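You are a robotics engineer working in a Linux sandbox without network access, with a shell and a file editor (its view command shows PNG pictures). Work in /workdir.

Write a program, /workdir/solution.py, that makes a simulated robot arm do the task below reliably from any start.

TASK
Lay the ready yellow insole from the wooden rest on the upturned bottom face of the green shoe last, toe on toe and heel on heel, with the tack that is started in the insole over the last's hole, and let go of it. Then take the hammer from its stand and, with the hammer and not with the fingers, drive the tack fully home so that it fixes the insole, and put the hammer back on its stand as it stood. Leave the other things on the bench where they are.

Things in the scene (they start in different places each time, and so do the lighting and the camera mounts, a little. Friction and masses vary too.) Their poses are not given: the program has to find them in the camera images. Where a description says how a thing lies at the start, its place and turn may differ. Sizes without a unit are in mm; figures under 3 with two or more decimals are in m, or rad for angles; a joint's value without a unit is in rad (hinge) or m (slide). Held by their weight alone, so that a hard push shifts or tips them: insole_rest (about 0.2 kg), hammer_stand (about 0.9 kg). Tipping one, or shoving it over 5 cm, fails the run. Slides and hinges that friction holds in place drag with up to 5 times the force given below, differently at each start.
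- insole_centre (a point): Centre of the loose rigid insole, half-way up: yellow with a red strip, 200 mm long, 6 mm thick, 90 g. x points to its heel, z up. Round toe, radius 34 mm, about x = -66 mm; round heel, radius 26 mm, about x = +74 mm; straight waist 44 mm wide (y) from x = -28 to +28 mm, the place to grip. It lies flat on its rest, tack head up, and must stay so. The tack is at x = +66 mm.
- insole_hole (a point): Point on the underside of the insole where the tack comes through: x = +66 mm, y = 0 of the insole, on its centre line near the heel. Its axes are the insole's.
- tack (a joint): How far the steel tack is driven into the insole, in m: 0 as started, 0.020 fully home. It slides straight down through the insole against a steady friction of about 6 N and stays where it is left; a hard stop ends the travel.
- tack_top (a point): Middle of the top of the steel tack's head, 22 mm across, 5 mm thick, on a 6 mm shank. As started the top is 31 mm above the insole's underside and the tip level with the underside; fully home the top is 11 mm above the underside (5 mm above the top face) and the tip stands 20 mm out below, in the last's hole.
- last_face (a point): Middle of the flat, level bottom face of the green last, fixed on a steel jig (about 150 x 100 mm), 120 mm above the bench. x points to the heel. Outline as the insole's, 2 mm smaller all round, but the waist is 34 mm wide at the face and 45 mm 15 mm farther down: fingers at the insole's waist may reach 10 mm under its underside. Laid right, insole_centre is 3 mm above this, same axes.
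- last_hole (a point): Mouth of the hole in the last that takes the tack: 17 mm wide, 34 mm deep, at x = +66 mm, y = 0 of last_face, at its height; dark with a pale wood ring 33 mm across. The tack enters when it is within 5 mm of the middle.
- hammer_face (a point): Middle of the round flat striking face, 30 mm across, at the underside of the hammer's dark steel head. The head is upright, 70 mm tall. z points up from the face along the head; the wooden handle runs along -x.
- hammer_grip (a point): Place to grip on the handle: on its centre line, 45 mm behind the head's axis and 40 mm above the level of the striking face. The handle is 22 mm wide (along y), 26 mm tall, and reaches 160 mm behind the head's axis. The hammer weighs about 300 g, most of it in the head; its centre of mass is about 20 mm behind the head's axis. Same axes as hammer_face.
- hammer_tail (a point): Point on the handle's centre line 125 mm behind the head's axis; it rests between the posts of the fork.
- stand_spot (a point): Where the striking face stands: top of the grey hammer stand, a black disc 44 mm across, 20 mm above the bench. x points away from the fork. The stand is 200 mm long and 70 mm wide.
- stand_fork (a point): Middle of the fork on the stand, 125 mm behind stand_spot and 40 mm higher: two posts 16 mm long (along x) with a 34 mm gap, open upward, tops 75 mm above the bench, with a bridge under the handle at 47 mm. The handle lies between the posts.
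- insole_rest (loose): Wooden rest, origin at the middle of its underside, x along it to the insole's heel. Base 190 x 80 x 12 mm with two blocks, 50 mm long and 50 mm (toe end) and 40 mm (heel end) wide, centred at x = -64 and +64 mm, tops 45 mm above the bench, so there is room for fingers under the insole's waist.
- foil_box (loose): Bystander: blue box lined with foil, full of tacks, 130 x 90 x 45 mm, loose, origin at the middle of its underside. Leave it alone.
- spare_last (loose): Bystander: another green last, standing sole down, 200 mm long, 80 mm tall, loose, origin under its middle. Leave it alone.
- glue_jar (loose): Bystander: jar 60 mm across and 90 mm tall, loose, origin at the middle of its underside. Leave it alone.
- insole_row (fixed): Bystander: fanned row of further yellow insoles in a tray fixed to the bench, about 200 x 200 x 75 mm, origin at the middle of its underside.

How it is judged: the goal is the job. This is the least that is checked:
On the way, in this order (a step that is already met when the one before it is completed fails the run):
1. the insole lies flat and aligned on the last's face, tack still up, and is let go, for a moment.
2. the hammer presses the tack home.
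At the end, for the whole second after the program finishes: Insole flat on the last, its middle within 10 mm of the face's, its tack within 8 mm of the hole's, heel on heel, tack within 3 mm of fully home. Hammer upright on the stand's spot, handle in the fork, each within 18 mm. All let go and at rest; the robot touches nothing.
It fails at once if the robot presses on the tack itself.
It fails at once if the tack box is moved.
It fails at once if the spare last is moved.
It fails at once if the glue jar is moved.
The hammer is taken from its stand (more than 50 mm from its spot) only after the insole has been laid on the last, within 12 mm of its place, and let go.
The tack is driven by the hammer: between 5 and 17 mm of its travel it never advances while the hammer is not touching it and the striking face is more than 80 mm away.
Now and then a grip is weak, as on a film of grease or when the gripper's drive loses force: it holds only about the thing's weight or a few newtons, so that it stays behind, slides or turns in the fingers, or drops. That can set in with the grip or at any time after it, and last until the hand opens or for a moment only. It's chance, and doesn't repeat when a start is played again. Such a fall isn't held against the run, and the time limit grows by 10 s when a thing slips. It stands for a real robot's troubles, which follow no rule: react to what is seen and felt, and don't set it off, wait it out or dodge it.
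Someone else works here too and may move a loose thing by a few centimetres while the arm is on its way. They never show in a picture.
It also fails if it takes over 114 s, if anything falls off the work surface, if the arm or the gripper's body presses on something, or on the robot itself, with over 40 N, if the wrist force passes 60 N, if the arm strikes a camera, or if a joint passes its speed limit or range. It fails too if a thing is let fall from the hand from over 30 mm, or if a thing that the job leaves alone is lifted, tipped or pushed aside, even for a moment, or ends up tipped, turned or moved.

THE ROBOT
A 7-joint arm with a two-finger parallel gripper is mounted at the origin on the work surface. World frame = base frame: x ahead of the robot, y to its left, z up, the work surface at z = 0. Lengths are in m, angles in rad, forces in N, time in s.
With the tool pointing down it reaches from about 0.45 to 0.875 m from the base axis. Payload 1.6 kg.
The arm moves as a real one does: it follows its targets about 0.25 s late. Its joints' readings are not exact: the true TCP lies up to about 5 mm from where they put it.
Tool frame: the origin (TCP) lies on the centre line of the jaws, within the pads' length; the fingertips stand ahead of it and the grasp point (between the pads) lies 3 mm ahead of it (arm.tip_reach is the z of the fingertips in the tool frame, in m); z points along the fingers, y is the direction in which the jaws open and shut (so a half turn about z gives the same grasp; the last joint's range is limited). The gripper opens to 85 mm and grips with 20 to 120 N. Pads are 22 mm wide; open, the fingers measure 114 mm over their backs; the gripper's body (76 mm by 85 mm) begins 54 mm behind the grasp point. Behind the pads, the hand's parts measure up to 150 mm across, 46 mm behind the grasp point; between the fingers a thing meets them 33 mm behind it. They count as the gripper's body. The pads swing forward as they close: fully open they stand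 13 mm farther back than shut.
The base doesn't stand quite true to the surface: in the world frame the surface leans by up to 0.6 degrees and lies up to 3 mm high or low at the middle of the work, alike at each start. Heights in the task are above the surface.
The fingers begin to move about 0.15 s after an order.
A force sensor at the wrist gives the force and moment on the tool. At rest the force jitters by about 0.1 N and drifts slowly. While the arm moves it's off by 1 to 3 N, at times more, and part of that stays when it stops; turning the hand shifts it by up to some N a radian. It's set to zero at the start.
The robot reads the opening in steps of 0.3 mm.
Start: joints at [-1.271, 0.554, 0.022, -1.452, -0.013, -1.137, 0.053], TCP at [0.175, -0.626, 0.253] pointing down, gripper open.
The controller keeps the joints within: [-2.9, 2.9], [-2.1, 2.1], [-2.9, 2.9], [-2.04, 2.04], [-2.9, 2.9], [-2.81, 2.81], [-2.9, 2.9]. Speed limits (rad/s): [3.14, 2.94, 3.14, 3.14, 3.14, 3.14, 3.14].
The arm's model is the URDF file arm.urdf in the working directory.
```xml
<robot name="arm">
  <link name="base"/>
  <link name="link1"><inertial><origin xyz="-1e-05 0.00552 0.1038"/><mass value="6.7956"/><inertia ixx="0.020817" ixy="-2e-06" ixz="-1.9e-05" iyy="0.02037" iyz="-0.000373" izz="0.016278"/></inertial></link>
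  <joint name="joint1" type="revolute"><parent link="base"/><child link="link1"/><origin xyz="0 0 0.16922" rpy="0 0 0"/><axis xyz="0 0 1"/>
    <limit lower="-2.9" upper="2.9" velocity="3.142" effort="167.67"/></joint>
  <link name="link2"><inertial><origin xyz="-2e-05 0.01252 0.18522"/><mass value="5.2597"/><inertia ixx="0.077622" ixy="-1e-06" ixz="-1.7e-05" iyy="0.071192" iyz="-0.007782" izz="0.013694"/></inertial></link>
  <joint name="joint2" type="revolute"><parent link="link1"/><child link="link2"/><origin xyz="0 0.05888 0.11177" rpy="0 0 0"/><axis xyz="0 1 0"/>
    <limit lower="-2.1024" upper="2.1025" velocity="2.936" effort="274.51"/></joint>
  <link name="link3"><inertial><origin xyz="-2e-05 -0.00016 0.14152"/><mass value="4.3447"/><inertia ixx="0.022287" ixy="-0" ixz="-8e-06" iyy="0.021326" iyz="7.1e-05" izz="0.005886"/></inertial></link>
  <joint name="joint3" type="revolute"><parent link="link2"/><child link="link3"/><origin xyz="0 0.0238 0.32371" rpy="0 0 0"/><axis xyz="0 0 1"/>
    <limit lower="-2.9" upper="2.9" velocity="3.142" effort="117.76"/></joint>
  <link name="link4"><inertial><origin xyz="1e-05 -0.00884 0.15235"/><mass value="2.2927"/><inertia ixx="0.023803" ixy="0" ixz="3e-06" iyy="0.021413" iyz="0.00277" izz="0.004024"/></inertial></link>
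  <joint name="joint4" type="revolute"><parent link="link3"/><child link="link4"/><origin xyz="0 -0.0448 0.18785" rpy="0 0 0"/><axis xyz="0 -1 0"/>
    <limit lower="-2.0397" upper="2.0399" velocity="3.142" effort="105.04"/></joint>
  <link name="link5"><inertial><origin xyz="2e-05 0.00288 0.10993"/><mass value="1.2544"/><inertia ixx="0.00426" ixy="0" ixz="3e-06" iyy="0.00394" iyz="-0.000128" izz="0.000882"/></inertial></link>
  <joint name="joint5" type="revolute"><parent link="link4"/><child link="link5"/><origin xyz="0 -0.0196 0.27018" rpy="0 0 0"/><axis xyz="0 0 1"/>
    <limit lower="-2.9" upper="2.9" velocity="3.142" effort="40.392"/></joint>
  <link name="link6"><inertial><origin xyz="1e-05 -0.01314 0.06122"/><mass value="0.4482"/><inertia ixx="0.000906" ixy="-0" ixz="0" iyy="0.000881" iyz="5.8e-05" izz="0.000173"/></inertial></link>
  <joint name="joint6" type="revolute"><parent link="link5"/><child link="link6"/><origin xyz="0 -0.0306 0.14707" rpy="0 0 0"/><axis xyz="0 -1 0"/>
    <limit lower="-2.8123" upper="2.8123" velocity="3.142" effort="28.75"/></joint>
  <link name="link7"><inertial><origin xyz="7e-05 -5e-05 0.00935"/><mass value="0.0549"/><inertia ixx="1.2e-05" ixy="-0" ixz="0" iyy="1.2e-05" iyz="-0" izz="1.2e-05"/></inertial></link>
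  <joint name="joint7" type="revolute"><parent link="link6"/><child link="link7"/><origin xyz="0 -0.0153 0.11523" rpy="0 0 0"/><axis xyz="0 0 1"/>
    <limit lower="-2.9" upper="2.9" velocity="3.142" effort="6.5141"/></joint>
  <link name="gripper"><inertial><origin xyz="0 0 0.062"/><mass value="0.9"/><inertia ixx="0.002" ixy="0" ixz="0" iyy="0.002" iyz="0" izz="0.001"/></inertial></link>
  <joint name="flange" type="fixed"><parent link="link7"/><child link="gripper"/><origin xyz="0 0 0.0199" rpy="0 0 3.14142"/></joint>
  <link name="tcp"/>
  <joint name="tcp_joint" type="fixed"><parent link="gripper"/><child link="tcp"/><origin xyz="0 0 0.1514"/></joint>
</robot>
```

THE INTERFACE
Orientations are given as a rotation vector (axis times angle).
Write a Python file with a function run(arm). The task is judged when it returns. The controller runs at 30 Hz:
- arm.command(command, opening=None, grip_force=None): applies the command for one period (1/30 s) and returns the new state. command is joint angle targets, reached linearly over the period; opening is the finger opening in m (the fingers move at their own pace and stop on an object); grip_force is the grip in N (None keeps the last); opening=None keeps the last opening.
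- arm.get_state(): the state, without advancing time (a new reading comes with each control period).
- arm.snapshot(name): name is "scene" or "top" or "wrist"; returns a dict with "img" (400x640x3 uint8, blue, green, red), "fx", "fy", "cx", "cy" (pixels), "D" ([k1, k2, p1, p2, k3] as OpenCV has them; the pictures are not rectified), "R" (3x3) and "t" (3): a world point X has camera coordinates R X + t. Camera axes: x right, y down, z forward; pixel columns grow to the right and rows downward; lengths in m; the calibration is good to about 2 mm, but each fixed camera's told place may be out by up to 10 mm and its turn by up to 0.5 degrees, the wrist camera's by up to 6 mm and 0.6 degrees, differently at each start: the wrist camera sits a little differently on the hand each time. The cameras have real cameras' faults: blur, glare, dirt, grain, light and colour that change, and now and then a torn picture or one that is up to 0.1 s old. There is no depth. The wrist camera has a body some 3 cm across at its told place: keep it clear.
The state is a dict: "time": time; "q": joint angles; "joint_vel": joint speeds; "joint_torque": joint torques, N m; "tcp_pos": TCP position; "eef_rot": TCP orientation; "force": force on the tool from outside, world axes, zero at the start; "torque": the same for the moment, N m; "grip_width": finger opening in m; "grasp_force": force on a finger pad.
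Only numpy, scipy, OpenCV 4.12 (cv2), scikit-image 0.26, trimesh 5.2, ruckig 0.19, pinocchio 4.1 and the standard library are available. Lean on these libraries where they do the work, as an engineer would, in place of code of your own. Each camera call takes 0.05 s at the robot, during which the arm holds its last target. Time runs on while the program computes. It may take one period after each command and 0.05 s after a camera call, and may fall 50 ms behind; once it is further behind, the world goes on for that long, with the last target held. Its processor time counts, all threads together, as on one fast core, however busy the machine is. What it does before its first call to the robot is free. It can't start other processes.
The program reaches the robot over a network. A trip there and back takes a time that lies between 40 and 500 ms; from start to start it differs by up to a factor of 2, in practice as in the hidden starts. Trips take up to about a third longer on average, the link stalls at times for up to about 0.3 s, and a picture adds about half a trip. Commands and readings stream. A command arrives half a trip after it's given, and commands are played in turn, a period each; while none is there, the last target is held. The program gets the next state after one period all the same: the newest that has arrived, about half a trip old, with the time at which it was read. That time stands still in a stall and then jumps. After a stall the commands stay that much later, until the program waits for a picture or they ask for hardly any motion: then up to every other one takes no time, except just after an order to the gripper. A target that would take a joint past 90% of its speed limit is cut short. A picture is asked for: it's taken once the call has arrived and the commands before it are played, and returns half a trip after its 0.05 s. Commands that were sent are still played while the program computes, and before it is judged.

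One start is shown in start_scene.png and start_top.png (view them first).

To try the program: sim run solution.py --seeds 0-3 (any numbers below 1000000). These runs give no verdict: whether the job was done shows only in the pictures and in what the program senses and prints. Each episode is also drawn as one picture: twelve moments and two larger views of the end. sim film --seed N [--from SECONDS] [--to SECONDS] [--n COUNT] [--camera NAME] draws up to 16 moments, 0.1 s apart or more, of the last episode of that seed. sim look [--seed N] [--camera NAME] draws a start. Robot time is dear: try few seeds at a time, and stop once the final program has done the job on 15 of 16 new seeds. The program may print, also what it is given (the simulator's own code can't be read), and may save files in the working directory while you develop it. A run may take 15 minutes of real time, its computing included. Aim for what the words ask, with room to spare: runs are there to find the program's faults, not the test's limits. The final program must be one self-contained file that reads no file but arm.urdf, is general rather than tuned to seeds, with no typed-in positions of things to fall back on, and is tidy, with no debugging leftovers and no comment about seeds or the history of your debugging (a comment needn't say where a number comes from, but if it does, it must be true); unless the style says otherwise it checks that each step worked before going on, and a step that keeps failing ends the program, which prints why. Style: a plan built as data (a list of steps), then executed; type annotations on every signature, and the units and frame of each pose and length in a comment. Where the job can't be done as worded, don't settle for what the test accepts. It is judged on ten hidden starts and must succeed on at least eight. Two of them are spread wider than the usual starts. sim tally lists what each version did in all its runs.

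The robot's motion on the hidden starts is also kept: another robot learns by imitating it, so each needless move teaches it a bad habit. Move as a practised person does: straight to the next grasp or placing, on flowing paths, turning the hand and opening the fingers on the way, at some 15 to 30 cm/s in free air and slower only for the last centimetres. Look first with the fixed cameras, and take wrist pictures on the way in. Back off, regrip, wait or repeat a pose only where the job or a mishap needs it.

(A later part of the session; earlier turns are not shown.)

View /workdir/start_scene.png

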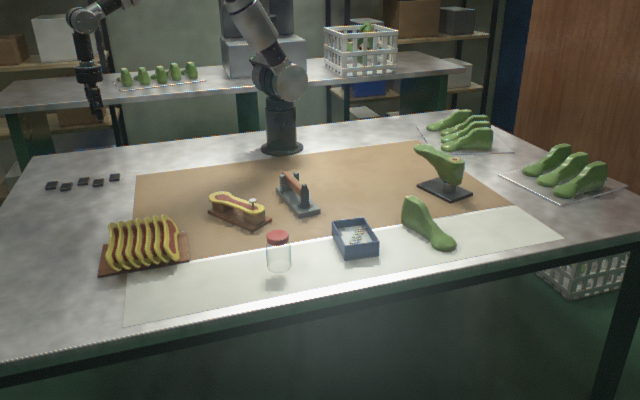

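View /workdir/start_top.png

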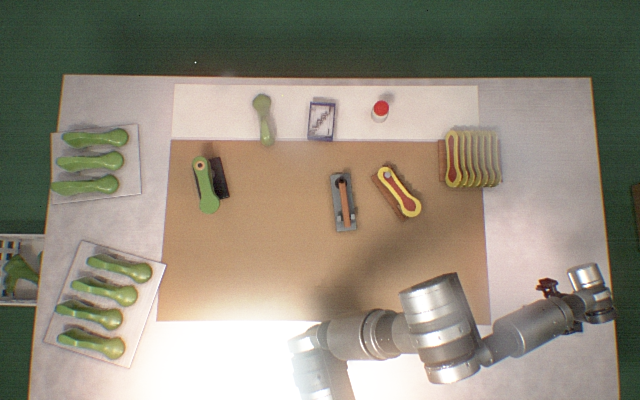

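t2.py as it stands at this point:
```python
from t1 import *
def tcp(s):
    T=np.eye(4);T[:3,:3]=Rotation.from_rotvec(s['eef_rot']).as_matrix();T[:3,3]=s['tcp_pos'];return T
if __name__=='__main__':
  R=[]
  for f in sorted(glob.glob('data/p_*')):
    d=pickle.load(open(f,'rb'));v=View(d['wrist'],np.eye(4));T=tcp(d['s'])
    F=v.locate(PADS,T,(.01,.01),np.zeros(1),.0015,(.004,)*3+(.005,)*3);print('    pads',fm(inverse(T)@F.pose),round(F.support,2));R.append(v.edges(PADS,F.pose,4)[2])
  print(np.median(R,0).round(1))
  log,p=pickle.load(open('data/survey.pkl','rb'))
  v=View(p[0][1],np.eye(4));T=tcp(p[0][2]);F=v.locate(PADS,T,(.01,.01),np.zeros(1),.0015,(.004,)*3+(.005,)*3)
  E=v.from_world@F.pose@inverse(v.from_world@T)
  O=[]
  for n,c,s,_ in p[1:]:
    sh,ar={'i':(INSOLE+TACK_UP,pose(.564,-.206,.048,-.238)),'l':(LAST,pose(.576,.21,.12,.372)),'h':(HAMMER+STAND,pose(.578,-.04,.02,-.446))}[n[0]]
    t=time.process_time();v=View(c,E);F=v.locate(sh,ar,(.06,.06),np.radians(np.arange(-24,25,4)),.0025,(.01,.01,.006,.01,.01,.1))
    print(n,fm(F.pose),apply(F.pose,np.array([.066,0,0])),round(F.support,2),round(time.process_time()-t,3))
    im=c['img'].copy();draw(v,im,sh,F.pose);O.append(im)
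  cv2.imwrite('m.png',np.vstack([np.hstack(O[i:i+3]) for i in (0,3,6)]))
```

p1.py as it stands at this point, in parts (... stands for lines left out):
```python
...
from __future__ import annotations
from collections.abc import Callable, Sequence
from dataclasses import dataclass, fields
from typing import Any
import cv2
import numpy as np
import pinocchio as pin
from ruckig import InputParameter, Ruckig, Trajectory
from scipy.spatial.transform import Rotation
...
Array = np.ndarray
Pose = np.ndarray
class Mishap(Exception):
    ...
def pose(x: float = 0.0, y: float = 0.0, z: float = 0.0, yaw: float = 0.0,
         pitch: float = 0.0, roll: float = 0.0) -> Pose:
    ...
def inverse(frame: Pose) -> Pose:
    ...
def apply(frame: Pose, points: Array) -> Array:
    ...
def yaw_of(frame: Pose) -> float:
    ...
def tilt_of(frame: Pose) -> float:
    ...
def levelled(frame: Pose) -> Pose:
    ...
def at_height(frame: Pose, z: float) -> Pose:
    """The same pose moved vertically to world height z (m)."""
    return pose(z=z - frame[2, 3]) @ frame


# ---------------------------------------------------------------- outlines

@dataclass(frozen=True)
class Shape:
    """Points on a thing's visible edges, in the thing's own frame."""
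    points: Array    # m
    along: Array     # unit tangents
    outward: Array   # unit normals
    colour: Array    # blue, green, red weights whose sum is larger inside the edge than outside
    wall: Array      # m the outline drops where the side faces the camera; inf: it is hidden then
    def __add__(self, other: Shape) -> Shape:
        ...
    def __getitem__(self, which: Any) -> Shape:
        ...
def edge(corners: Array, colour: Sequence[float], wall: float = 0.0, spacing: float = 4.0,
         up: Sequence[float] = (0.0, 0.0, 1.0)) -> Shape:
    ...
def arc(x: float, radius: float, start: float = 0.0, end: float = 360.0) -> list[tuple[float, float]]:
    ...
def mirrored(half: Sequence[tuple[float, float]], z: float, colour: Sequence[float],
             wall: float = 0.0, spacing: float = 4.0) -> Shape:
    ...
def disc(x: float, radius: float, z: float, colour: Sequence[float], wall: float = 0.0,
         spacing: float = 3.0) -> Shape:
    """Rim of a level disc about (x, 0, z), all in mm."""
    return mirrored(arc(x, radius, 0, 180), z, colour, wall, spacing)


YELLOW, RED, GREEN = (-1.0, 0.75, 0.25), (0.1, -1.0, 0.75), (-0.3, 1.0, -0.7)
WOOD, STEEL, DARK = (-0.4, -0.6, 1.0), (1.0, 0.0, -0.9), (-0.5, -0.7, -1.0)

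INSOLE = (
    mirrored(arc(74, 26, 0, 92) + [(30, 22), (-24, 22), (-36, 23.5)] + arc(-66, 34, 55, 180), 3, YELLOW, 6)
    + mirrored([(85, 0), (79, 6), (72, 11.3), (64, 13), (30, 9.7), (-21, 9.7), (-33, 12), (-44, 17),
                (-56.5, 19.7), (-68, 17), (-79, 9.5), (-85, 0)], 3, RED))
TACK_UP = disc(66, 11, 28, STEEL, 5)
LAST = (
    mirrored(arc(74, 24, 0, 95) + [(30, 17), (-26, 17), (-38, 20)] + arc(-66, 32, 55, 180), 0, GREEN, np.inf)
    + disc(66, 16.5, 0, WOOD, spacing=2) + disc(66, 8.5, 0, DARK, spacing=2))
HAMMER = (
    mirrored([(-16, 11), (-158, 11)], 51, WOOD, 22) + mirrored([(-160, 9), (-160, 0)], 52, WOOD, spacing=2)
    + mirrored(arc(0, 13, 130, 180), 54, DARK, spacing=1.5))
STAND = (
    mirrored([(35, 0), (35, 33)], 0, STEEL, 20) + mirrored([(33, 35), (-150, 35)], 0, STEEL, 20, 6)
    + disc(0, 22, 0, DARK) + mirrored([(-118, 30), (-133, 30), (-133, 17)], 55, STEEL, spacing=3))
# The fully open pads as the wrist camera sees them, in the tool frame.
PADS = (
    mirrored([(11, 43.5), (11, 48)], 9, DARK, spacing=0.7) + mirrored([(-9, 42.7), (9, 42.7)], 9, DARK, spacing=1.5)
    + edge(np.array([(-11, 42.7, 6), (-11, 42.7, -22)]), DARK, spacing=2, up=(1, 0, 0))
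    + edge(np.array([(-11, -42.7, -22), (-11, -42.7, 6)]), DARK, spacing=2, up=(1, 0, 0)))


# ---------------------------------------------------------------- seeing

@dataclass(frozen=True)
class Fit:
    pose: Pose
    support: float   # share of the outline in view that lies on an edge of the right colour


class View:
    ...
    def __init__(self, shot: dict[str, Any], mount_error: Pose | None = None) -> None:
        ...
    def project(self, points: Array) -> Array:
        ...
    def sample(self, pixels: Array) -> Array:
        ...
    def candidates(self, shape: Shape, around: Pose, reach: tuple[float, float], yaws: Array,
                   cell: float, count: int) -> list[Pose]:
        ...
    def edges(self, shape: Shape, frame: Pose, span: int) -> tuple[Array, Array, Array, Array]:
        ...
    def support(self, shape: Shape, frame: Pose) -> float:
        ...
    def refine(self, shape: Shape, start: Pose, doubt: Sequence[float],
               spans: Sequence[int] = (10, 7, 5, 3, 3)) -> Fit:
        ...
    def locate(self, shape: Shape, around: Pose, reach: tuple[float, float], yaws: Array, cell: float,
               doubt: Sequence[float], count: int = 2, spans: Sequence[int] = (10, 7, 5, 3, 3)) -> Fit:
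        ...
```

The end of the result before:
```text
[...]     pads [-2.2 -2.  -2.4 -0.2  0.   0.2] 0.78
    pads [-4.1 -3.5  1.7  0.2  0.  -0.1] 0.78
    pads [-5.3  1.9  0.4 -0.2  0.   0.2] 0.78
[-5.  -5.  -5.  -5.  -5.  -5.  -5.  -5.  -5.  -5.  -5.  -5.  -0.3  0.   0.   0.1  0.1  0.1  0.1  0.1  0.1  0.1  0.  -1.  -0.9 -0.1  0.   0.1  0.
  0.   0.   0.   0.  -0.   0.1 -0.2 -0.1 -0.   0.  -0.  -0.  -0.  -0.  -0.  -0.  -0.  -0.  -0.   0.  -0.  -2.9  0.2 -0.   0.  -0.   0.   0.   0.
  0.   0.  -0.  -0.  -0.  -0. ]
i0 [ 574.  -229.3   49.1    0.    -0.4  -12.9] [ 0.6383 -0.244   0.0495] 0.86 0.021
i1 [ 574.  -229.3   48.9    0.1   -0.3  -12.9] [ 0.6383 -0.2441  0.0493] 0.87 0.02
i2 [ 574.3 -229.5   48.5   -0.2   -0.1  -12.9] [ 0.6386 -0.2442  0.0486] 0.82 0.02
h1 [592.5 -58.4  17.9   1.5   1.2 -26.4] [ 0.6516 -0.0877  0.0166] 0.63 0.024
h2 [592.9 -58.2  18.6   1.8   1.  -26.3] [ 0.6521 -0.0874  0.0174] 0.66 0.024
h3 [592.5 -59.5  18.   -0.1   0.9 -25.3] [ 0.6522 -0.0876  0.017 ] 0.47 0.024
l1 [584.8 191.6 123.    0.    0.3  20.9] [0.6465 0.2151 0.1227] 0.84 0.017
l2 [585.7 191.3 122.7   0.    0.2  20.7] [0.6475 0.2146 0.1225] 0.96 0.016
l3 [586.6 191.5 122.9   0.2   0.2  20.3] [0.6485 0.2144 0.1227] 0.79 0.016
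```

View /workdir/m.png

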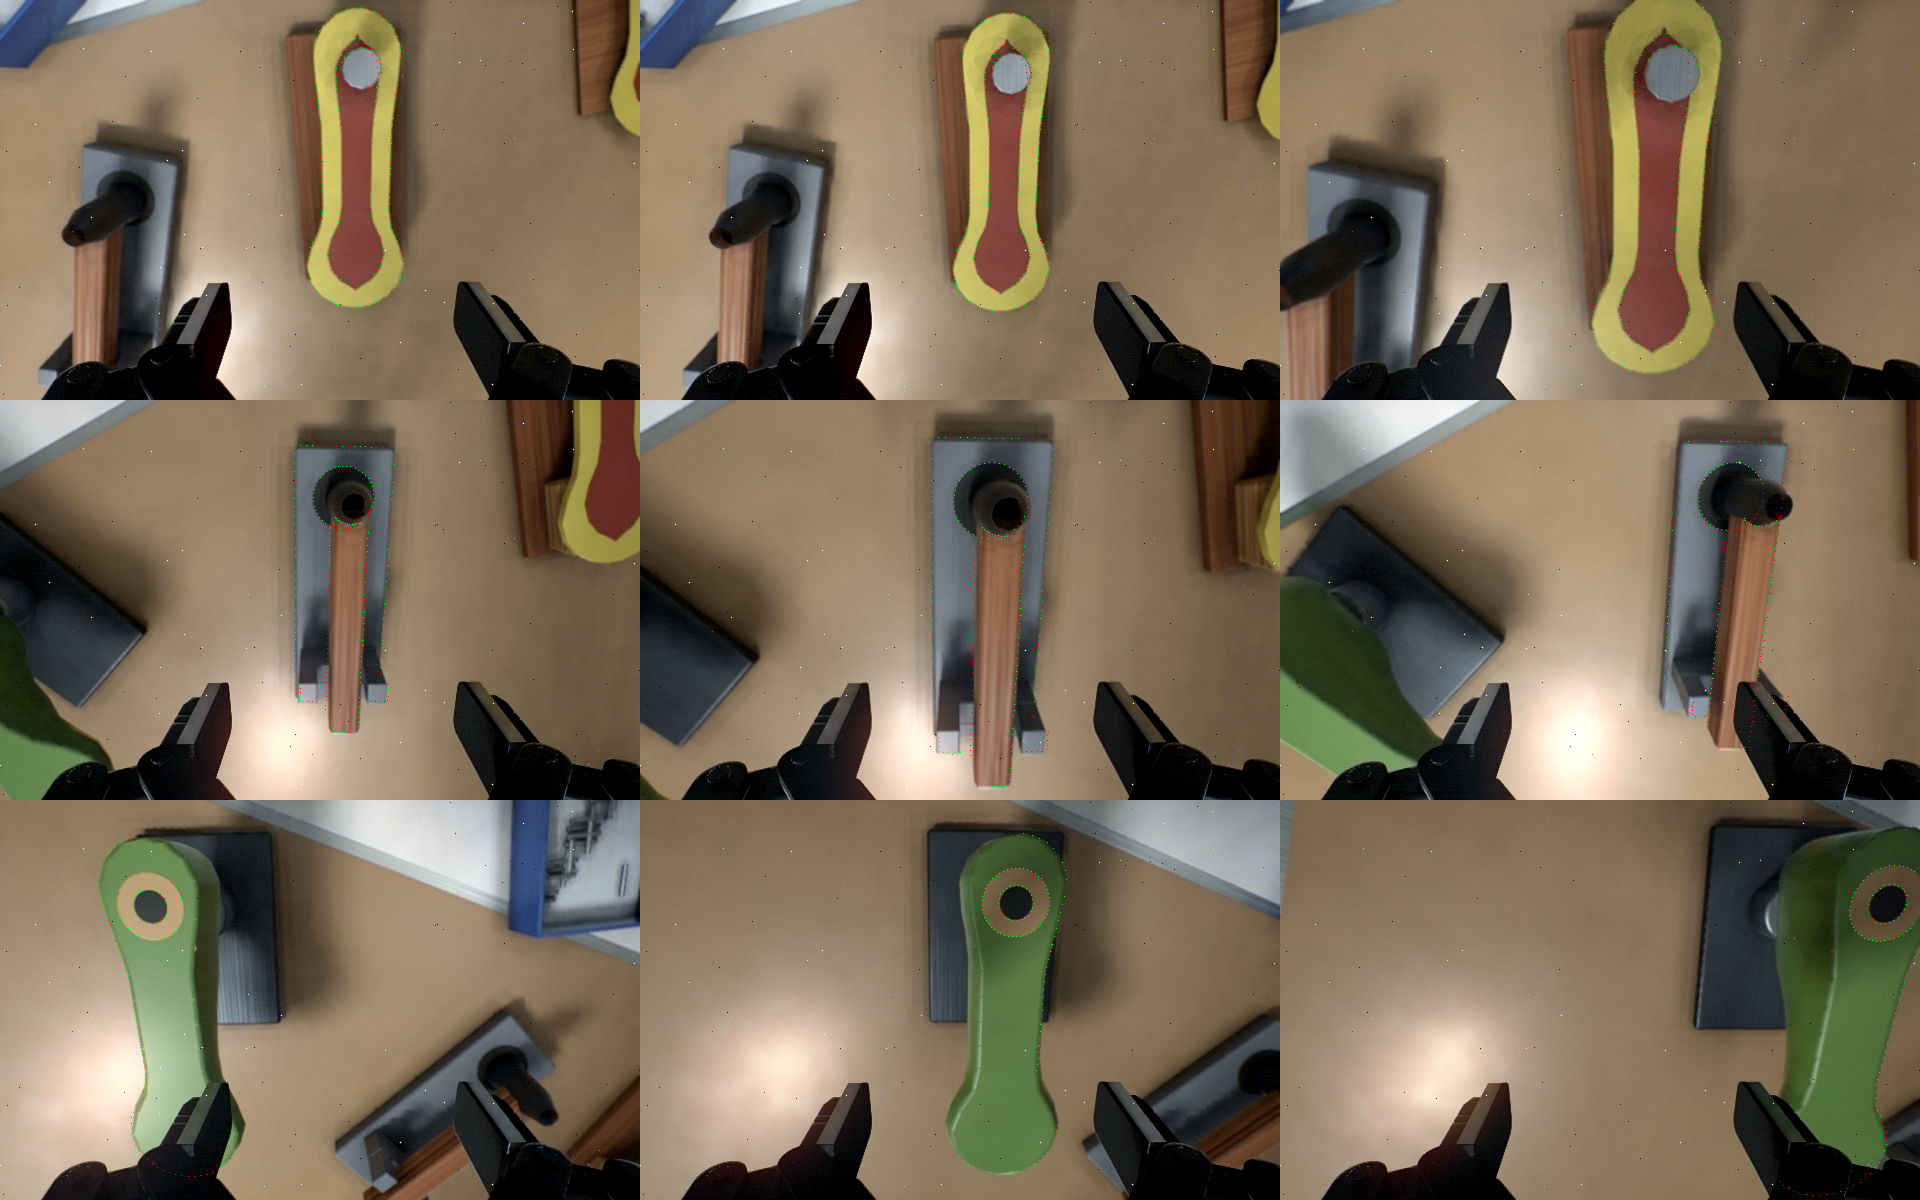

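```bash
cd /workdir; cat > t3.py <<'E'
from t2 import *
log,p=pickle.load(open('data/survey.pkl','rb'))
v=View(p[0][1],np.eye(4));T=tcp(p[0][2]);F=v.locate(PADS,T,(.01,.01),np.zeros(1),.0015,(.004,)*3+(.005,)*3)
E=v.from_world@F.pose@inverse(v.from_world@T)
im=cv2.resize(p[0][1]['img'],None,fx=4,fy=4,interpolation=cv2.INTER_CUBIC);draw(v,im,PADS,F.pose,k=4);A=im[1050:1500,600:2400]
O=[]
for i in (4,5,6):
    v=View(p[i][1],E);F=v.locate(HAMMER+STAND,pose(.578,-.04,.02,-.446),(.06,.06),np.radians(np.arange(-24,25,4)),.0025,(.01,.01,.006,.002,.002,.1));print(fm(F.pose))
    im=cv2.resize((255*(p[i][1]['img']/255)**.6).astype('u1'),None,fx=4,fy=4,interpolation=cv2.INTER_CUBIC);draw(v,im,HAMMER+STAND,F.pose,k=4);x=[1100,1100,1500][i-4];O.append(im[100:,x:x+600])
cv2.imwrite('m.png',np.vstack([A,np.hstack(O)]));print(PADS.points[:12],PADS.outward[:12])
E
python t3.py
```

View /workdir/m.png

```text
[592.4 -58.2  20.4   0.   -0.  -25.3]
[592.8 -58.2  20.7   0.   -0.  -25.3]
[592.7 -59.   19.4  -0.    0.  -25. ]
[[ 0.011   0.0439  0.009 ]
 [ 0.011   0.0446  0.009 ]
 [ 0.011   0.0454  0.009 ]
 [ 0.011   0.0461  0.009 ]
 [ 0.011   0.0469  0.009 ]
 [ 0.011   0.0476  0.009 ]
 [ 0.011  -0.0476  0.009 ]
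 [ 0.011  -0.0469  0.009 ]
 [ 0.011  -0.0461  0.009 ]
 [ 0.011  -0.0454  0.009 ]
 [ 0.011  -0.0446  0.009 ]
 [ 0.011  -0.0439  0.009 ]] [[1. 0. 0.]
 [1. 0. 0.]
 [1. 0. 0.]
 [1. 0. 0.]
 [1. 0. 0.]
 [1. 0. 0.]
 [1. 0. 0.]
 [1. 0. 0.]
 [1. 0. 0.]
 [1. 0. 0.]
 [1. 0. 0.]
 [1. 0. 0.]]
```

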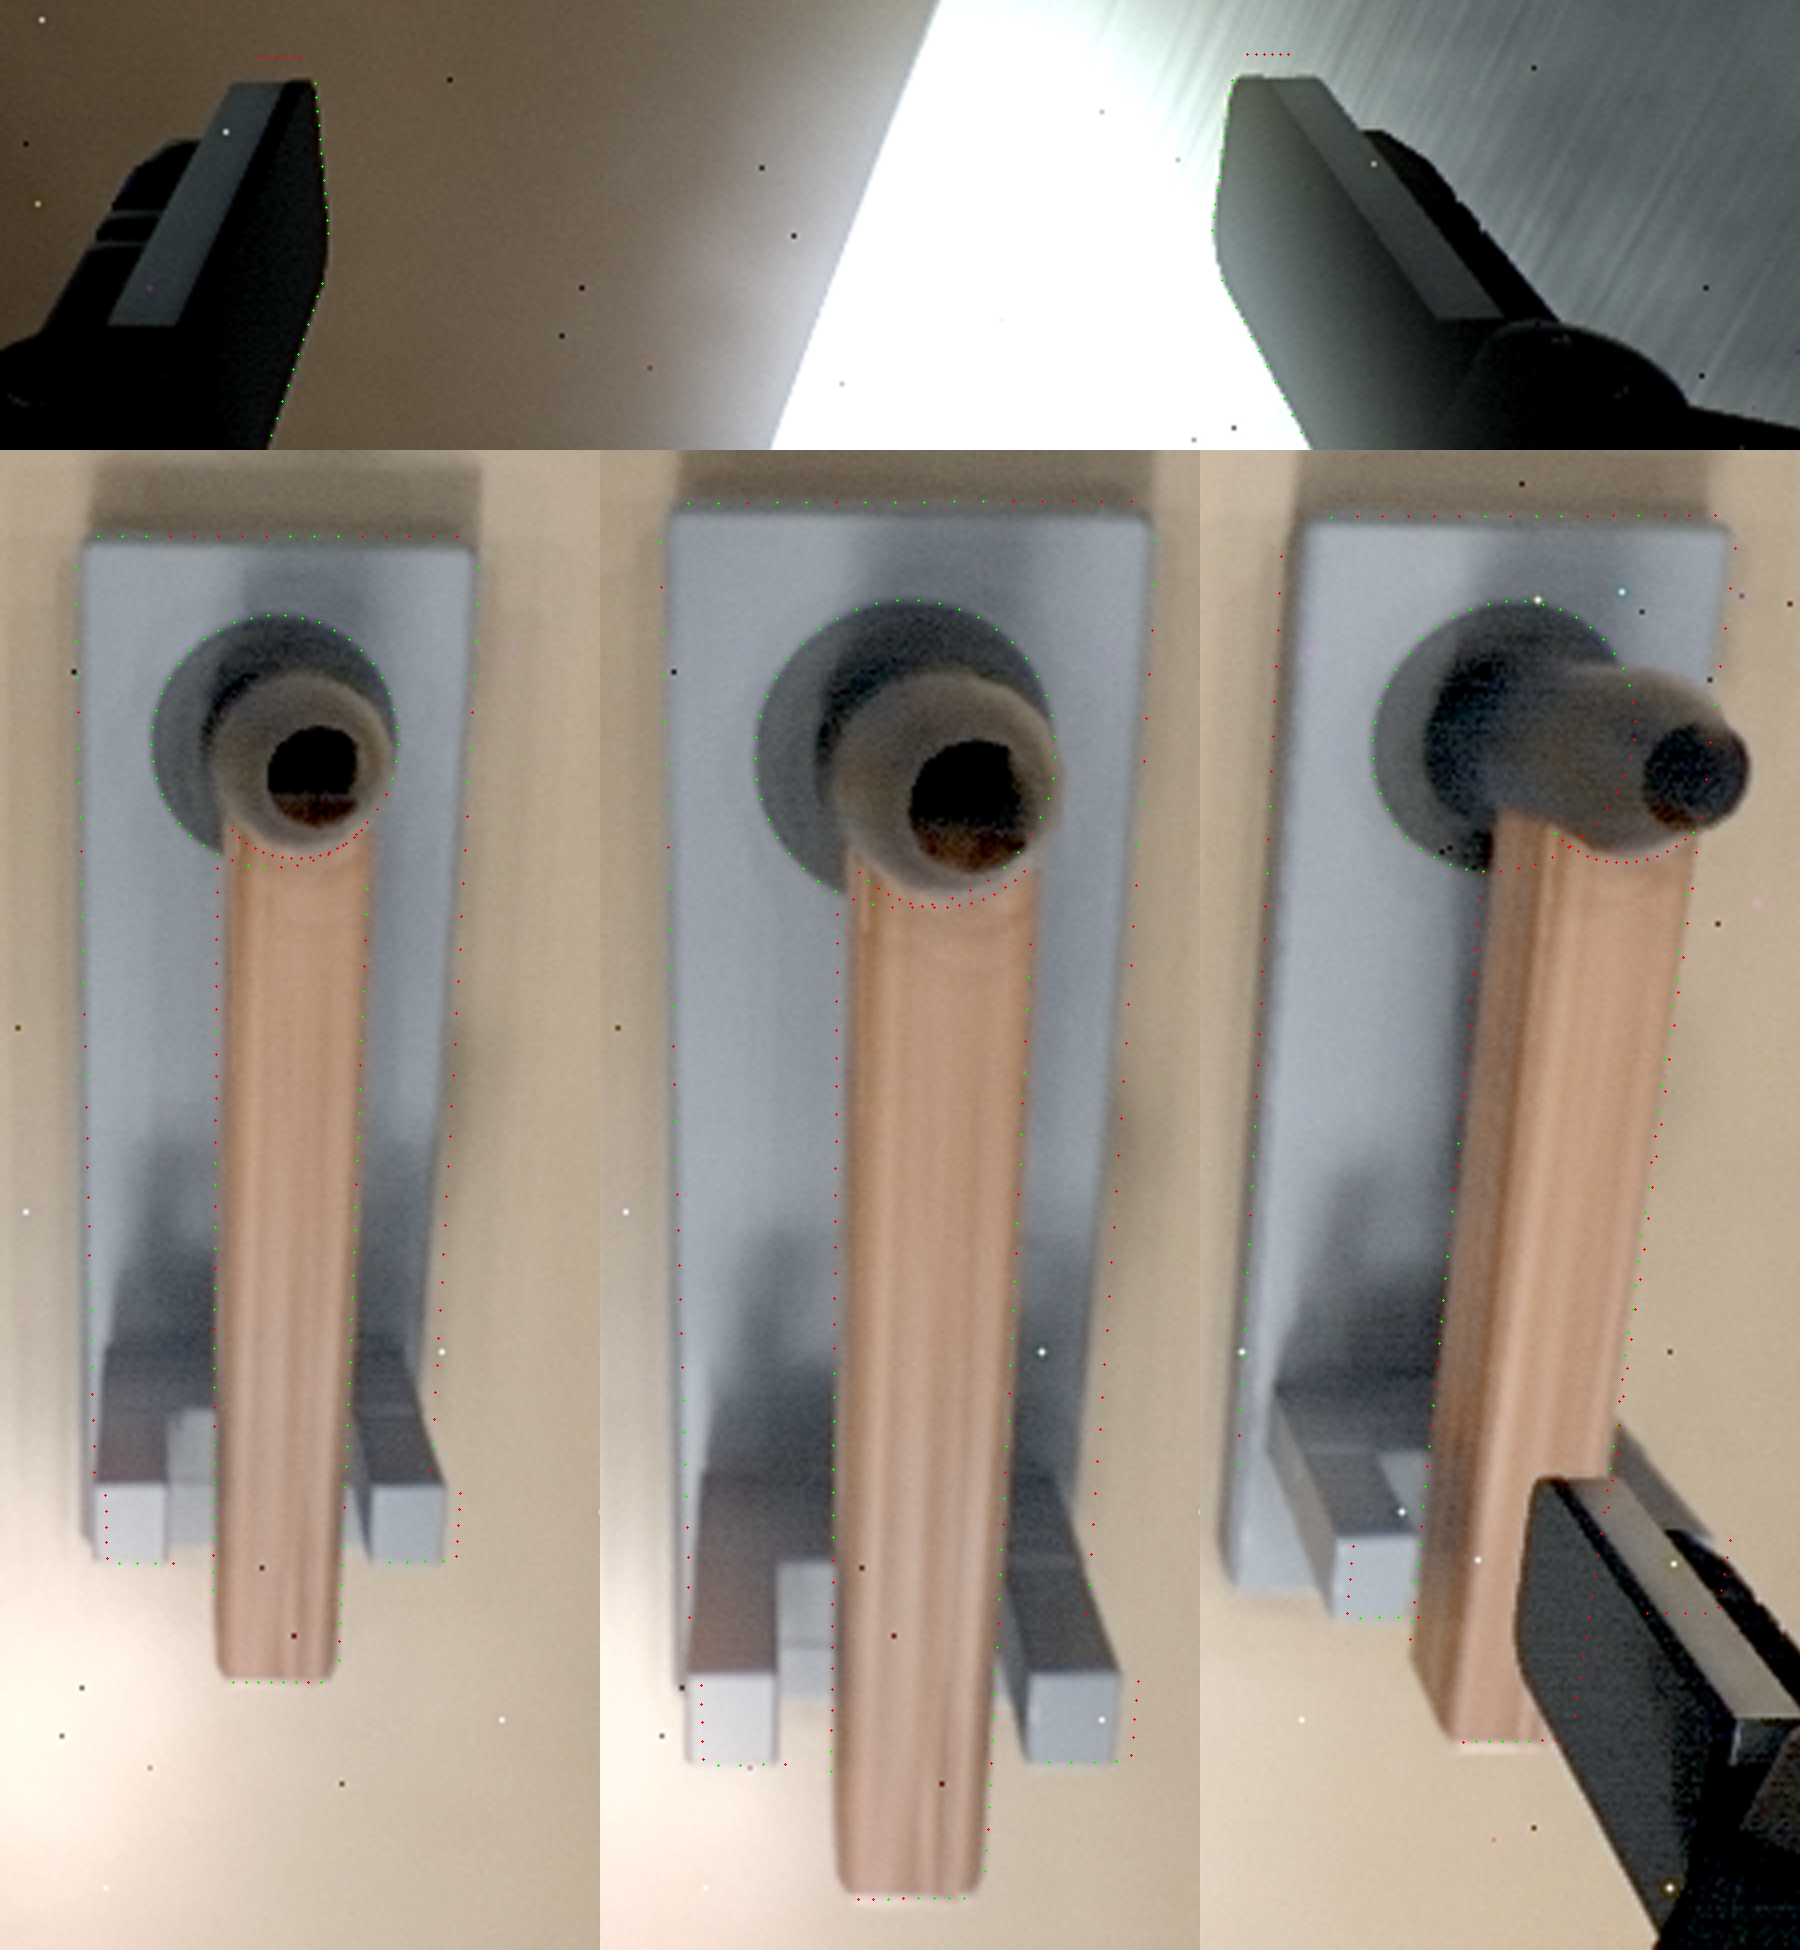

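```bash
cd /workdir; python - <<'E'
s=open('p1.py').read()
s=s.replace("mirrored([(11, 43.5), (11, 48)], 9","mirrored([(9.5, 43.5), (9.5, 48)], 9").replace("(-9, 42.7), (9, 42.7)","(-9, 42.7), (8, 42.7)").replace("(-11, 42.7, 6), (-11, 42.7, -22)","(-10.3, 42.7, 5), (-10.3, 42.7, -22)").replace("(-11, -42.7, -22), (-11, -42.7, 6)","(-10.3, -42.7, -22), (-10.3, -42.7, 5)")
a=s.index('LAST = (');b=s.index('# The fully open pads')
s=s[:a]+'''LAST_HALF = arc(74, 24, 0, 95) + [(30, 17), (-26, 17), (-38, 20)] + arc(-66, 32, 55, 180)
HOLE = disc(66, 16.5, 0, WOOD, spacing=2) + disc(66, 8.5, 0, DARK, spacing=2)
LAST_FROM_AFAR = mirrored(LAST_HALF, 0, GREEN) + HOLE
LAST = mirrored(LAST_HALF, 0, GREEN, np.inf) + HOLE
HAMMER = (
    mirrored([(-14, 10.7), (-158, 10.7)], 51, WOOD, 22) + mirrored([(-160, 8), (-160, 0)], 52, WOOD, spacing=1.5)
    + mirrored(arc(0, 12.5, 135, 180), 53, STEEL, spacing=1.5))
STAND = (
    mirrored([(34.5, 0), (34.5, 33)], -1, STEEL, 19) + mirrored([(33, 34.7), (-150, 34.7)], -1, STEEL, 19, 6)
    + disc(0, 22, 0, DARK) + mirrored([(-118, 29.5), (-133, 29.5), (-133, 17)], 55, STEEL, spacing=3))
'''+s[b:]
s=s.replace('''@dataclass(frozen=True)
class Fit:''','''@dataclass(frozen=True)
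class Fit:''')
open('p1.py','w').write(s)
E
cat > p2.py <<'E'


# ---------------------------------------------------------------- moving

PERIOD = 1 / 30
TURN_OVER = pose(roll=np.pi)   # the hand frame is the tool frame turned over, so that its z points up
CRUISE, NEAR, GENTLE = 0.28, 0.15, 0.035   # m/s: in free air, into and out of a grasp, just before contact
FULLY_OPEN = 0.085

Watch = Callable[[], bool]


@dataclass(frozen=True)
class Leg:
    goal: Pose     # of the hand
    speed: float   # m/s


def to_polar(hand: Pose) -> Array:
    """Radius (m), bearing, height (m), yaw off the bearing, pitch and roll (rad) of a pose."""
    x, y, z = hand[:3, 3]
    bearing = np.arctan2(y, x)
    roll, pitch, yaw = pin.rpy.matrixToRpy((pose(yaw=-bearing) @ hand)[:3, :3])
    return np.array([np.hypot(x, y), bearing, z, yaw, pitch, roll])


def from_polar(polar: Array) -> Pose:
    radius, bearing, z, yaw, pitch, roll = polar
    return pose(yaw=bearing) @ pose(radius, 0.0, z, yaw, pitch, roll)


def speed_profile(length: float, speed: float) -> Trajectory:
    """Jerk-limited travel from rest at 0 to rest at length (m)."""
    limits = InputParameter(1)
    limits.target_position, limits.max_velocity = [length], [speed]
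    limits.max_acceleration, limits.max_jerk = [0.8], [5.0]
    profile = Trajectory(1)
    Ruckig(1).calculate(limits, profile)
    return profile


def flowing_path(start: Pose, legs: Sequence[Leg]) -> list[Pose]:
    """Hand poses, one per period. Legs sweep round the base; each begins while the one before brakes."""
    corners = np.array([to_polar(start)] + [to_polar(leg.goal) for leg in legs])
    parts, end, braking = [], 0.0, 0.0
    for leg, corner, change in zip(legs, corners, np.diff(corners, axis=0)):
        length = max(np.linalg.norm(change[:3] * (1, corner[0] + change[0] / 2, 1)),
                     0.2 * np.linalg.norm(change[3:]))
        if length < 1e-4:
            continue
        profile = speed_profile(length, leg.speed)
        begin = end - min(braking, 0.6 * profile.duration)
        end = begin + profile.duration
        braking = min(profile.duration - length / leg.speed, profile.duration / 2)
        parts.append((begin, profile, change / length))
    return [from_polar(corners[0] + sum(rate * profile.at_time(min(max(time - begin, 0.0), profile.duration))[0][0]
                                        for begin, profile, rate in parts))
            for time in np.arange(PERIOD, end + PERIOD, PERIOD)]


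class Robot:
    """The arm, its gripper and its cameras, driven by hand poses."""

    def __init__(self, arm: Any) -> None:
        self.model = pin.buildModelFromUrdf("arm.urdf")
        self.data = self.model.createData()
        self.tcp = self.model.getFrameId("tcp")
        self.arm = arm
        self.state = arm.get_state()
        self.joints = np.array(self.state["q"])
        self.target = self.hand
        self.opening, self.grip = FULLY_OPEN, 40.0   # m, N: as last ordered
        self.mount_error = np.eye(4)
        self.hand_in_camera = np.eye(4)   # in the wrist camera's told frame

    @property
    def hand(self) -> Pose:
        """Where the joints' readings put the hand."""
        tool = pose(*self.state["tcp_pos"])
        tool[:3, :3] = Rotation.from_rotvec(self.state["eef_rot"]).as_matrix()
        return tool @ TURN_OVER

    @property
    def width(self) -> float:
        return float(self.state["grip_width"])

    @property
    def force(self) -> Array:
        """Force on the hand (N, world axes)."""
        return np.array(self.state["force"])

    def solve(self, hand: Pose, joints: Array) -> Array:
        """Joint angles for a hand pose. Near the base the elbow swings aside to keep off its stop."""
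        tool, joints, free = hand @ TURN_OVER, joints.copy(), [0, 1, 3, 4, 5, 6]
        closeness = np.clip((0.60 - np.linalg.norm(hand[:3, 3])) / 0.2, 0.0, 1.0)
        joints[2] += np.clip(-1.0 * closeness ** 2 * (3 - 2 * closeness) - joints[2], -0.03, 0.03)
        for _ in range(3):
            jacobian = pin.computeFrameJacobian(self.model, self.data, joints, self.tcp, pin.LOCAL_WORLD_ALIGNED)
            now = pin.updateFramePlacement(self.model, self.data, self.tcp)
            error = np.r_[tool[:3, 3] - now.translation, pin.log3(tool[:3, :3] @ now.rotation.T)]
            joints[free] += np.linalg.solve(jacobian[:, free], error)
        return joints

    def step(self, hand: Pose | None = None) -> None:
        """Command one period: a new hand pose, or the last one again."""
        if hand is not None:
            joints = self.solve(hand, self.joints)
            if (np.abs(joints) > self.model.upperPositionLimit - 0.005).any() or \
                    np.abs(joints - self.joints).max() > 2.6 * PERIOD:
                raise Mishap("the way leads out of the arm's reach")
            self.joints, self.target = joints, hand
        self.state = self.arm.command(self.joints, opening=self.opening, grip_force=self.grip)

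    def glide(self, legs: Sequence[Leg], watch: Watch | None = None) -> bool:
        """Follow the legs. Brakes and returns False as soon as watch() is true."""
        path = flowing_path(self.target, legs)
        for index, hand in enumerate(path):
            self.step(hand)
            if watch and watch():
                stride = to_polar(hand) - to_polar(path[max(index - 1, 0)])
                for share in (0.8, 0.6, 0.4, 0.2):
                    self.step(from_polar(to_polar(self.target) + share * stride))
                return False
        return True

    def settle(self, within: float, watch: Watch | None = None) -> bool:
        """Let the arm catch up to within so many m of its target. False as soon as watch() is true."""
        for _ in range(40):
            if watch and watch():
                return False
            if np.linalg.norm((self.hand - self.target)[:3, 3]) < within:
                break
            self.step()
        return True

    def move_fingers(self, opening: float, done: Watch) -> None:
        """Order an opening (m) and hold still until done() is true, for two seconds at most."""
        self.opening = opening
        for _ in range(60):
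            self.step()
            if done():
                return

    def calibrate_wrist_camera(self) -> None:
        """Find how the camera really sits on the hand from where it sees the open pads."""
        view = View(self.arm.snapshot("wrist"), np.eye(4))
        tool = self.hand @ TURN_OVER
        pads = view.locate(PADS, tool, (0.01, 0.01), np.zeros(1), 0.0015, (0.004,) * 3 + (0.005,) * 3, count=3)
        trace("pads", inverse(tool) @ pads.pose, pads.support)
        if pads.support < 0.6:
            raise Mishap("the wrist camera does not show the fingers")
        self.hand_in_camera = view.from_world @ self.hand
        self.mount_error = view.from_world @ pads.pose @ inverse(view.from_world @ tool)

    def look(self) -> tuple[View, Pose]:
        """A wrist picture, and the hand's pose when it was taken."""
        self.settle(0.005)
        view = View(self.arm.snapshot("wrist"), self.mount_error)
        return view, inverse(view.from_world) @ self.mount_error @ self.hand_in_camera
E
cat > p3.py <<'E'


TRACE = []
def trace(name, T=None, *a):
    print(name, '' if T is None else np.r_[T[:3,3]*1000,np.degrees(pin.rpy.matrixToRpy(T[:3,:3]))].round(1).tolist(), *[np.round(x,3) for x in a])

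LEVEL=(.01,.01,.006,.008,.008,.1)
NUD=np.radians(np.arange(-24,25,4))
def run(arm):
    r=Robot(arm); r.calibrate_wrist_camera()
    v=View(arm.snapshot('top'))
    P=[]
    for sh,z in((INSOLE+TACK_UP,.048),(LAST_FROM_AFAR,.12),(HAMMER+STAND,.02)):
        f=v.locate(sh,pose(.55,0,z),(.35,.65),np.radians(np.arange(-180,180,8)),.004,(.01,.01,.002,.005,.005,.1),1,(3,2,2));P.append(levelled(f.pose));trace('top',f.pose,f.support)
    I,L,H=P
    def creep(v,dF,maxd):
        f0=r.force[2];z0=r.target[2,3]
        while r.force[2]-f0<dF and z0-r.target[2,3]<maxd: r.step(pose(z=-v*PERIOD)@r.target)
        for _ in range(15): r.step()
    r.glide([Leg(at_height(I,.19),CRUISE),Leg(at_height(I,.135),CRUISE)])
    v,h=r.look();f=v.locate(INSOLE+TACK_UP,I,(.06,.06),NUD,.0025,LEVEL);trace('insole',f.pose,f.support);I=levelled(f.pose)
    G=I@pose(z=.0115);r.opening=.07
    r.glide([Leg(G@pose(z=.03),NEAR),Leg(G,NEAR)]);r.settle(.002)
    r.move_fingers(0,lambda:r.state['grasp_force']>25);print(r.width)
    side=np.sign(apply(inverse(L),I[:3,3])[1]);B=L@pose(-.01,side*.085,.0145+.05)
    r.glide([Leg(at_height(G,.185),CRUISE),Leg(B,CRUISE)])
    v,h=r.look();f=v.locate(LAST,L,(.04,.04),NUD[4:-4],.002,LEVEL);trace('last',f.pose,f.support);L=levelled(f.pose)
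    f=v.locate(INSOLE+TACK_UP,h@pose(z=-.0115),(.02,.005),np.zeros(1),.002,(.01,.003,.005,.02,.1,.02));held=inverse(h)@f.pose;trace('held',held,f.support)
    G=L@pose(z=.003)@inverse(levelled(held));trace('goal',G)
    r.glide([Leg(G@pose(z=.035),NEAR),Leg(G@pose(z=.004),NEAR)]);r.settle(.001);creep(.003,3,.012);trace('touch',r.hand,r.force)
    r.move_fingers(.07,lambda:r.width>.055)
    v,h=r.look();f=v.refine(INSOLE+TACK_UP,L@pose(z=.003),LEVEL);trace('laid',inverse(L)@f.pose,f.support)
    G=H@pose(-.045,0,.043)
    r.glide([Leg(at_height(r.target,.19),CRUISE),Leg(at_height(G,.19),CRUISE),Leg(at_height(G,.14),CRUISE)])
    v,h=r.look();f=v.locate(HAMMER+STAND,H,(.06,.06),NUD,.0025,LEVEL);S=v.refine(STAND,f.pose,LEVEL);trace('stand',S.pose,S.support);S=levelled(S.pose)
    f=v.refine(HAMMER,S,(.003,.003,.001,.003,.003,.05));trace('hammer',f.pose,f.support);H=levelled(f.pose)
    G=H@pose(-.045,0,.043);r.opening=.055;r.grip=120
    r.glide([Leg(G@pose(z=.04),NEAR),Leg(G,NEAR)]);r.settle(.002)
    r.move_fingers(0,lambda:r.state['grasp_force']>80);print(r.width)
    r.look()
    Pz=L@pose(.066-.045,0,.031+.043);side=np.sign(apply(inverse(L),H[:3,3])[1]);B=Pz@pose(-.02,side*.07,.03)
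    r.glide([Leg(at_height(G,B[2,3]),CRUISE),Leg(B,CRUISE)])
    v,h=r.look();f=v.refine(INSOLE+TACK_UP,L@pose(z=.003),LEVEL);trace('laid',inverse(L)@f.pose,f.support)
    r.glide([Leg(Pz@pose(z=.02),NEAR),Leg(Pz@pose(z=.005),NEAR)]);r.settle(.001);trace('press',Pz)
    f0=r.force[2];creep(.008,35,.02);creep(.002,8,.015);trace('home',r.hand,r.force[2]-f0)
    r.look()
    r.glide([Leg(Pz@pose(z=.02),NEAR),Leg(B,CRUISE)]);r.look()
    side=np.sign(apply(inverse(S),L[:3,3])[1]);B=at_height(G@pose(0,side*.08,0),.21)
    r.glide([Leg(B,CRUISE)]);v,h=r.look();f=v.locate(STAND,S,(.06,.06),NUD,.0025,LEVEL);trace('stand',f.pose,f.support)
    r.glide([Leg(at_height(G,.17),CRUISE),Leg(G@pose(z=.004),NEAR)]);r.settle(.001);creep(.003,4,.01);trace('touch',inverse(G)@r.hand,r.force)
    r.move_fingers(.055,lambda:r.width>.04);r.look()
    r.glide([Leg(G@pose(z=.08),NEAR)]);r.look()
E
cat > rec.py <<'E'


import pickle as _pk, time as _tm
_run=run
class _Rec:
    def __init__(s,a): s.a=a;s.log=[];s.pics=[];s.tip_reach=a.tip_reach
    def get_state(s): return s.a.get_state()
    def command(s,q,opening=None,grip_force=None):
        opening,grip_force=_inject(s,opening,grip_force)
        st=s.a.command(q,opening=opening,grip_force=grip_force);s.log.append((np.array(q),opening,st));return st
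    def snapshot(s,n):
        c=s.a.snapshot(n);s.pics.append((n,c,s.a.get_state(),len(s.log)));return c
def _inject(s,o,g): return o,g
def run(arm):
    r=_Rec(arm)
    try: _run(r)
    finally:
        k=int(_tm.time()*1000)%10**8;_pk.dump((r.log,r.pics),open(f'data/r_{k}.pkl','wb'));print('rec',k)
E
cat p1.py p2.py p3.py rec.py > dev.py; sim run dev.py --seeds 1-2
```

```text
seed 1: ran (42.28 s, 0.32 s of it while the program computed)
  peaks (forces smoothed over 0.04 s; joint_speed as a share of its limit): {'wrist_N': 21.5, 'joint_speed': 0.35}
  printed:
    pads [-3.6, -3.8, -2.1, 0.1, -0.1, -0.1] 0.968
    top [565.9, -208.8, 47.7, -0.0, 0.0, -13.1] 0.927
    top [576.9, 211.8, 120.3, 0.0, -0.0, 21.0] 0.959
    top [582.8, -38.4, 19.8, 0.1, 0.0, -25.7] 0.881
    insole [575.0, -229.6, 48.8, 0.1, -0.4, -13.0] 0.825
    0.042744
    last [586.0, 192.1, 122.5, 0.0, 0.1, 20.6] 0.755
    held [0.7, 0.0, -11.8, -0.2, 1.7, -0.1] 0.701
    goal [585.4, 191.8, 137.2, 0.0, -0.0, 20.7]
    touch [585.8, 191.9, 139.2, -0.0, -0.1, 20.7] [-2.448  0.11  11.369]
    laid [0.3, -0.1, 4.3, -0.4, 0.5, 0.0] 0.727
    stand [593.6, -58.5, 21.5, 1.2, -0.2, -26.6] 0.786
    hammer [592.8, -59.9, 19.9, -0.0, -0.1, -25.9] 0.854
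    0.020592
    laid [-0.6, 0.5, 3.3, 0.1, 0.4, 0.1] 0.65
    press [605.7, 199.5, 196.5, 0.0, -0.0, 20.6]
    home [607.2, 199.9, 176.0, -0.0, -0.3, 20.6] 23.878
    stand [593.1, -59.3, 20.1, 0.1, 0.1, -26.7] 0.65
    touch [0.0, -0.0, 0.4, 0.0, -0.0, -0.0] [-3.103  2.384 14.92 ]
    rec 20263518
seed 2: ran (48.25 s, 0.28 s of it while the program computed)
  peaks (forces smoothed over 0.04 s; joint_speed as a share of its limit): {'wrist_N': 17.89, 'joint_speed': 0.17}
  printed:
    pads [-5.8, 1.0, -0.7, -0.1, -0.0, 0.2] 0.984
    top [531.9, 379.9, 48.2, 0.0, -0.0, -4.6] 0.936
    top [610.0, -11.1, 120.3, 0.0, -0.0, -18.6] 0.964
    top [542.0, -293.4, 19.9, 0.1, 0.0, -30.9] 0.894
    insole [521.5, 373.7, 54.2, 0.0, -0.4, -3.8] 0.842
    0.042744
    last [599.1, -16.6, 121.5, 0.1, 0.3, -19.0] 0.75
    held [0.0, 0.0, -12.2, -0.8, 1.0, -0.0] 0.697
    goal [599.1, -16.6, 136.7, 0.0, 0.0, -19.0]
    touch [599.5, -16.5, 137.3, 0.0, -0.0, -19.0] [-2.521  0.267 12.597]
    laid [0.3, 0.4, 3.5, 0.1, 0.1, 0.1] 0.738
    stand [531.2, -297.4, 18.5, 0.3, 0.6, -30.7] 0.779
    hammer [533.1, -298.5, 18.4, -0.0, 0.0, -30.6] 0.747
    0.020592
    laid [-0.2, 0.3, 2.9, 0.1, 0.1, -0.0] 0.697
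    press [619.0, -23.5, 195.5, 0.0, 0.0, -19.0]
    home [619.6, -23.4, 173.9, 0.0, -0.1, -19.0] 19.612
    stand [530.7, -298.2, 17.5, 0.2, 0.2, -30.6] 0.729
    touch [0.1, -0.1, 0.3, -0.0, -0.0, -0.0] [-2.499  3.258 16.635]
    rec 20267890
seed 1 drawn, picture: /workdir/pics/film_15_1.png
seed 2 drawn, picture: /workdir/pics/film_15_2.png
2 run
```

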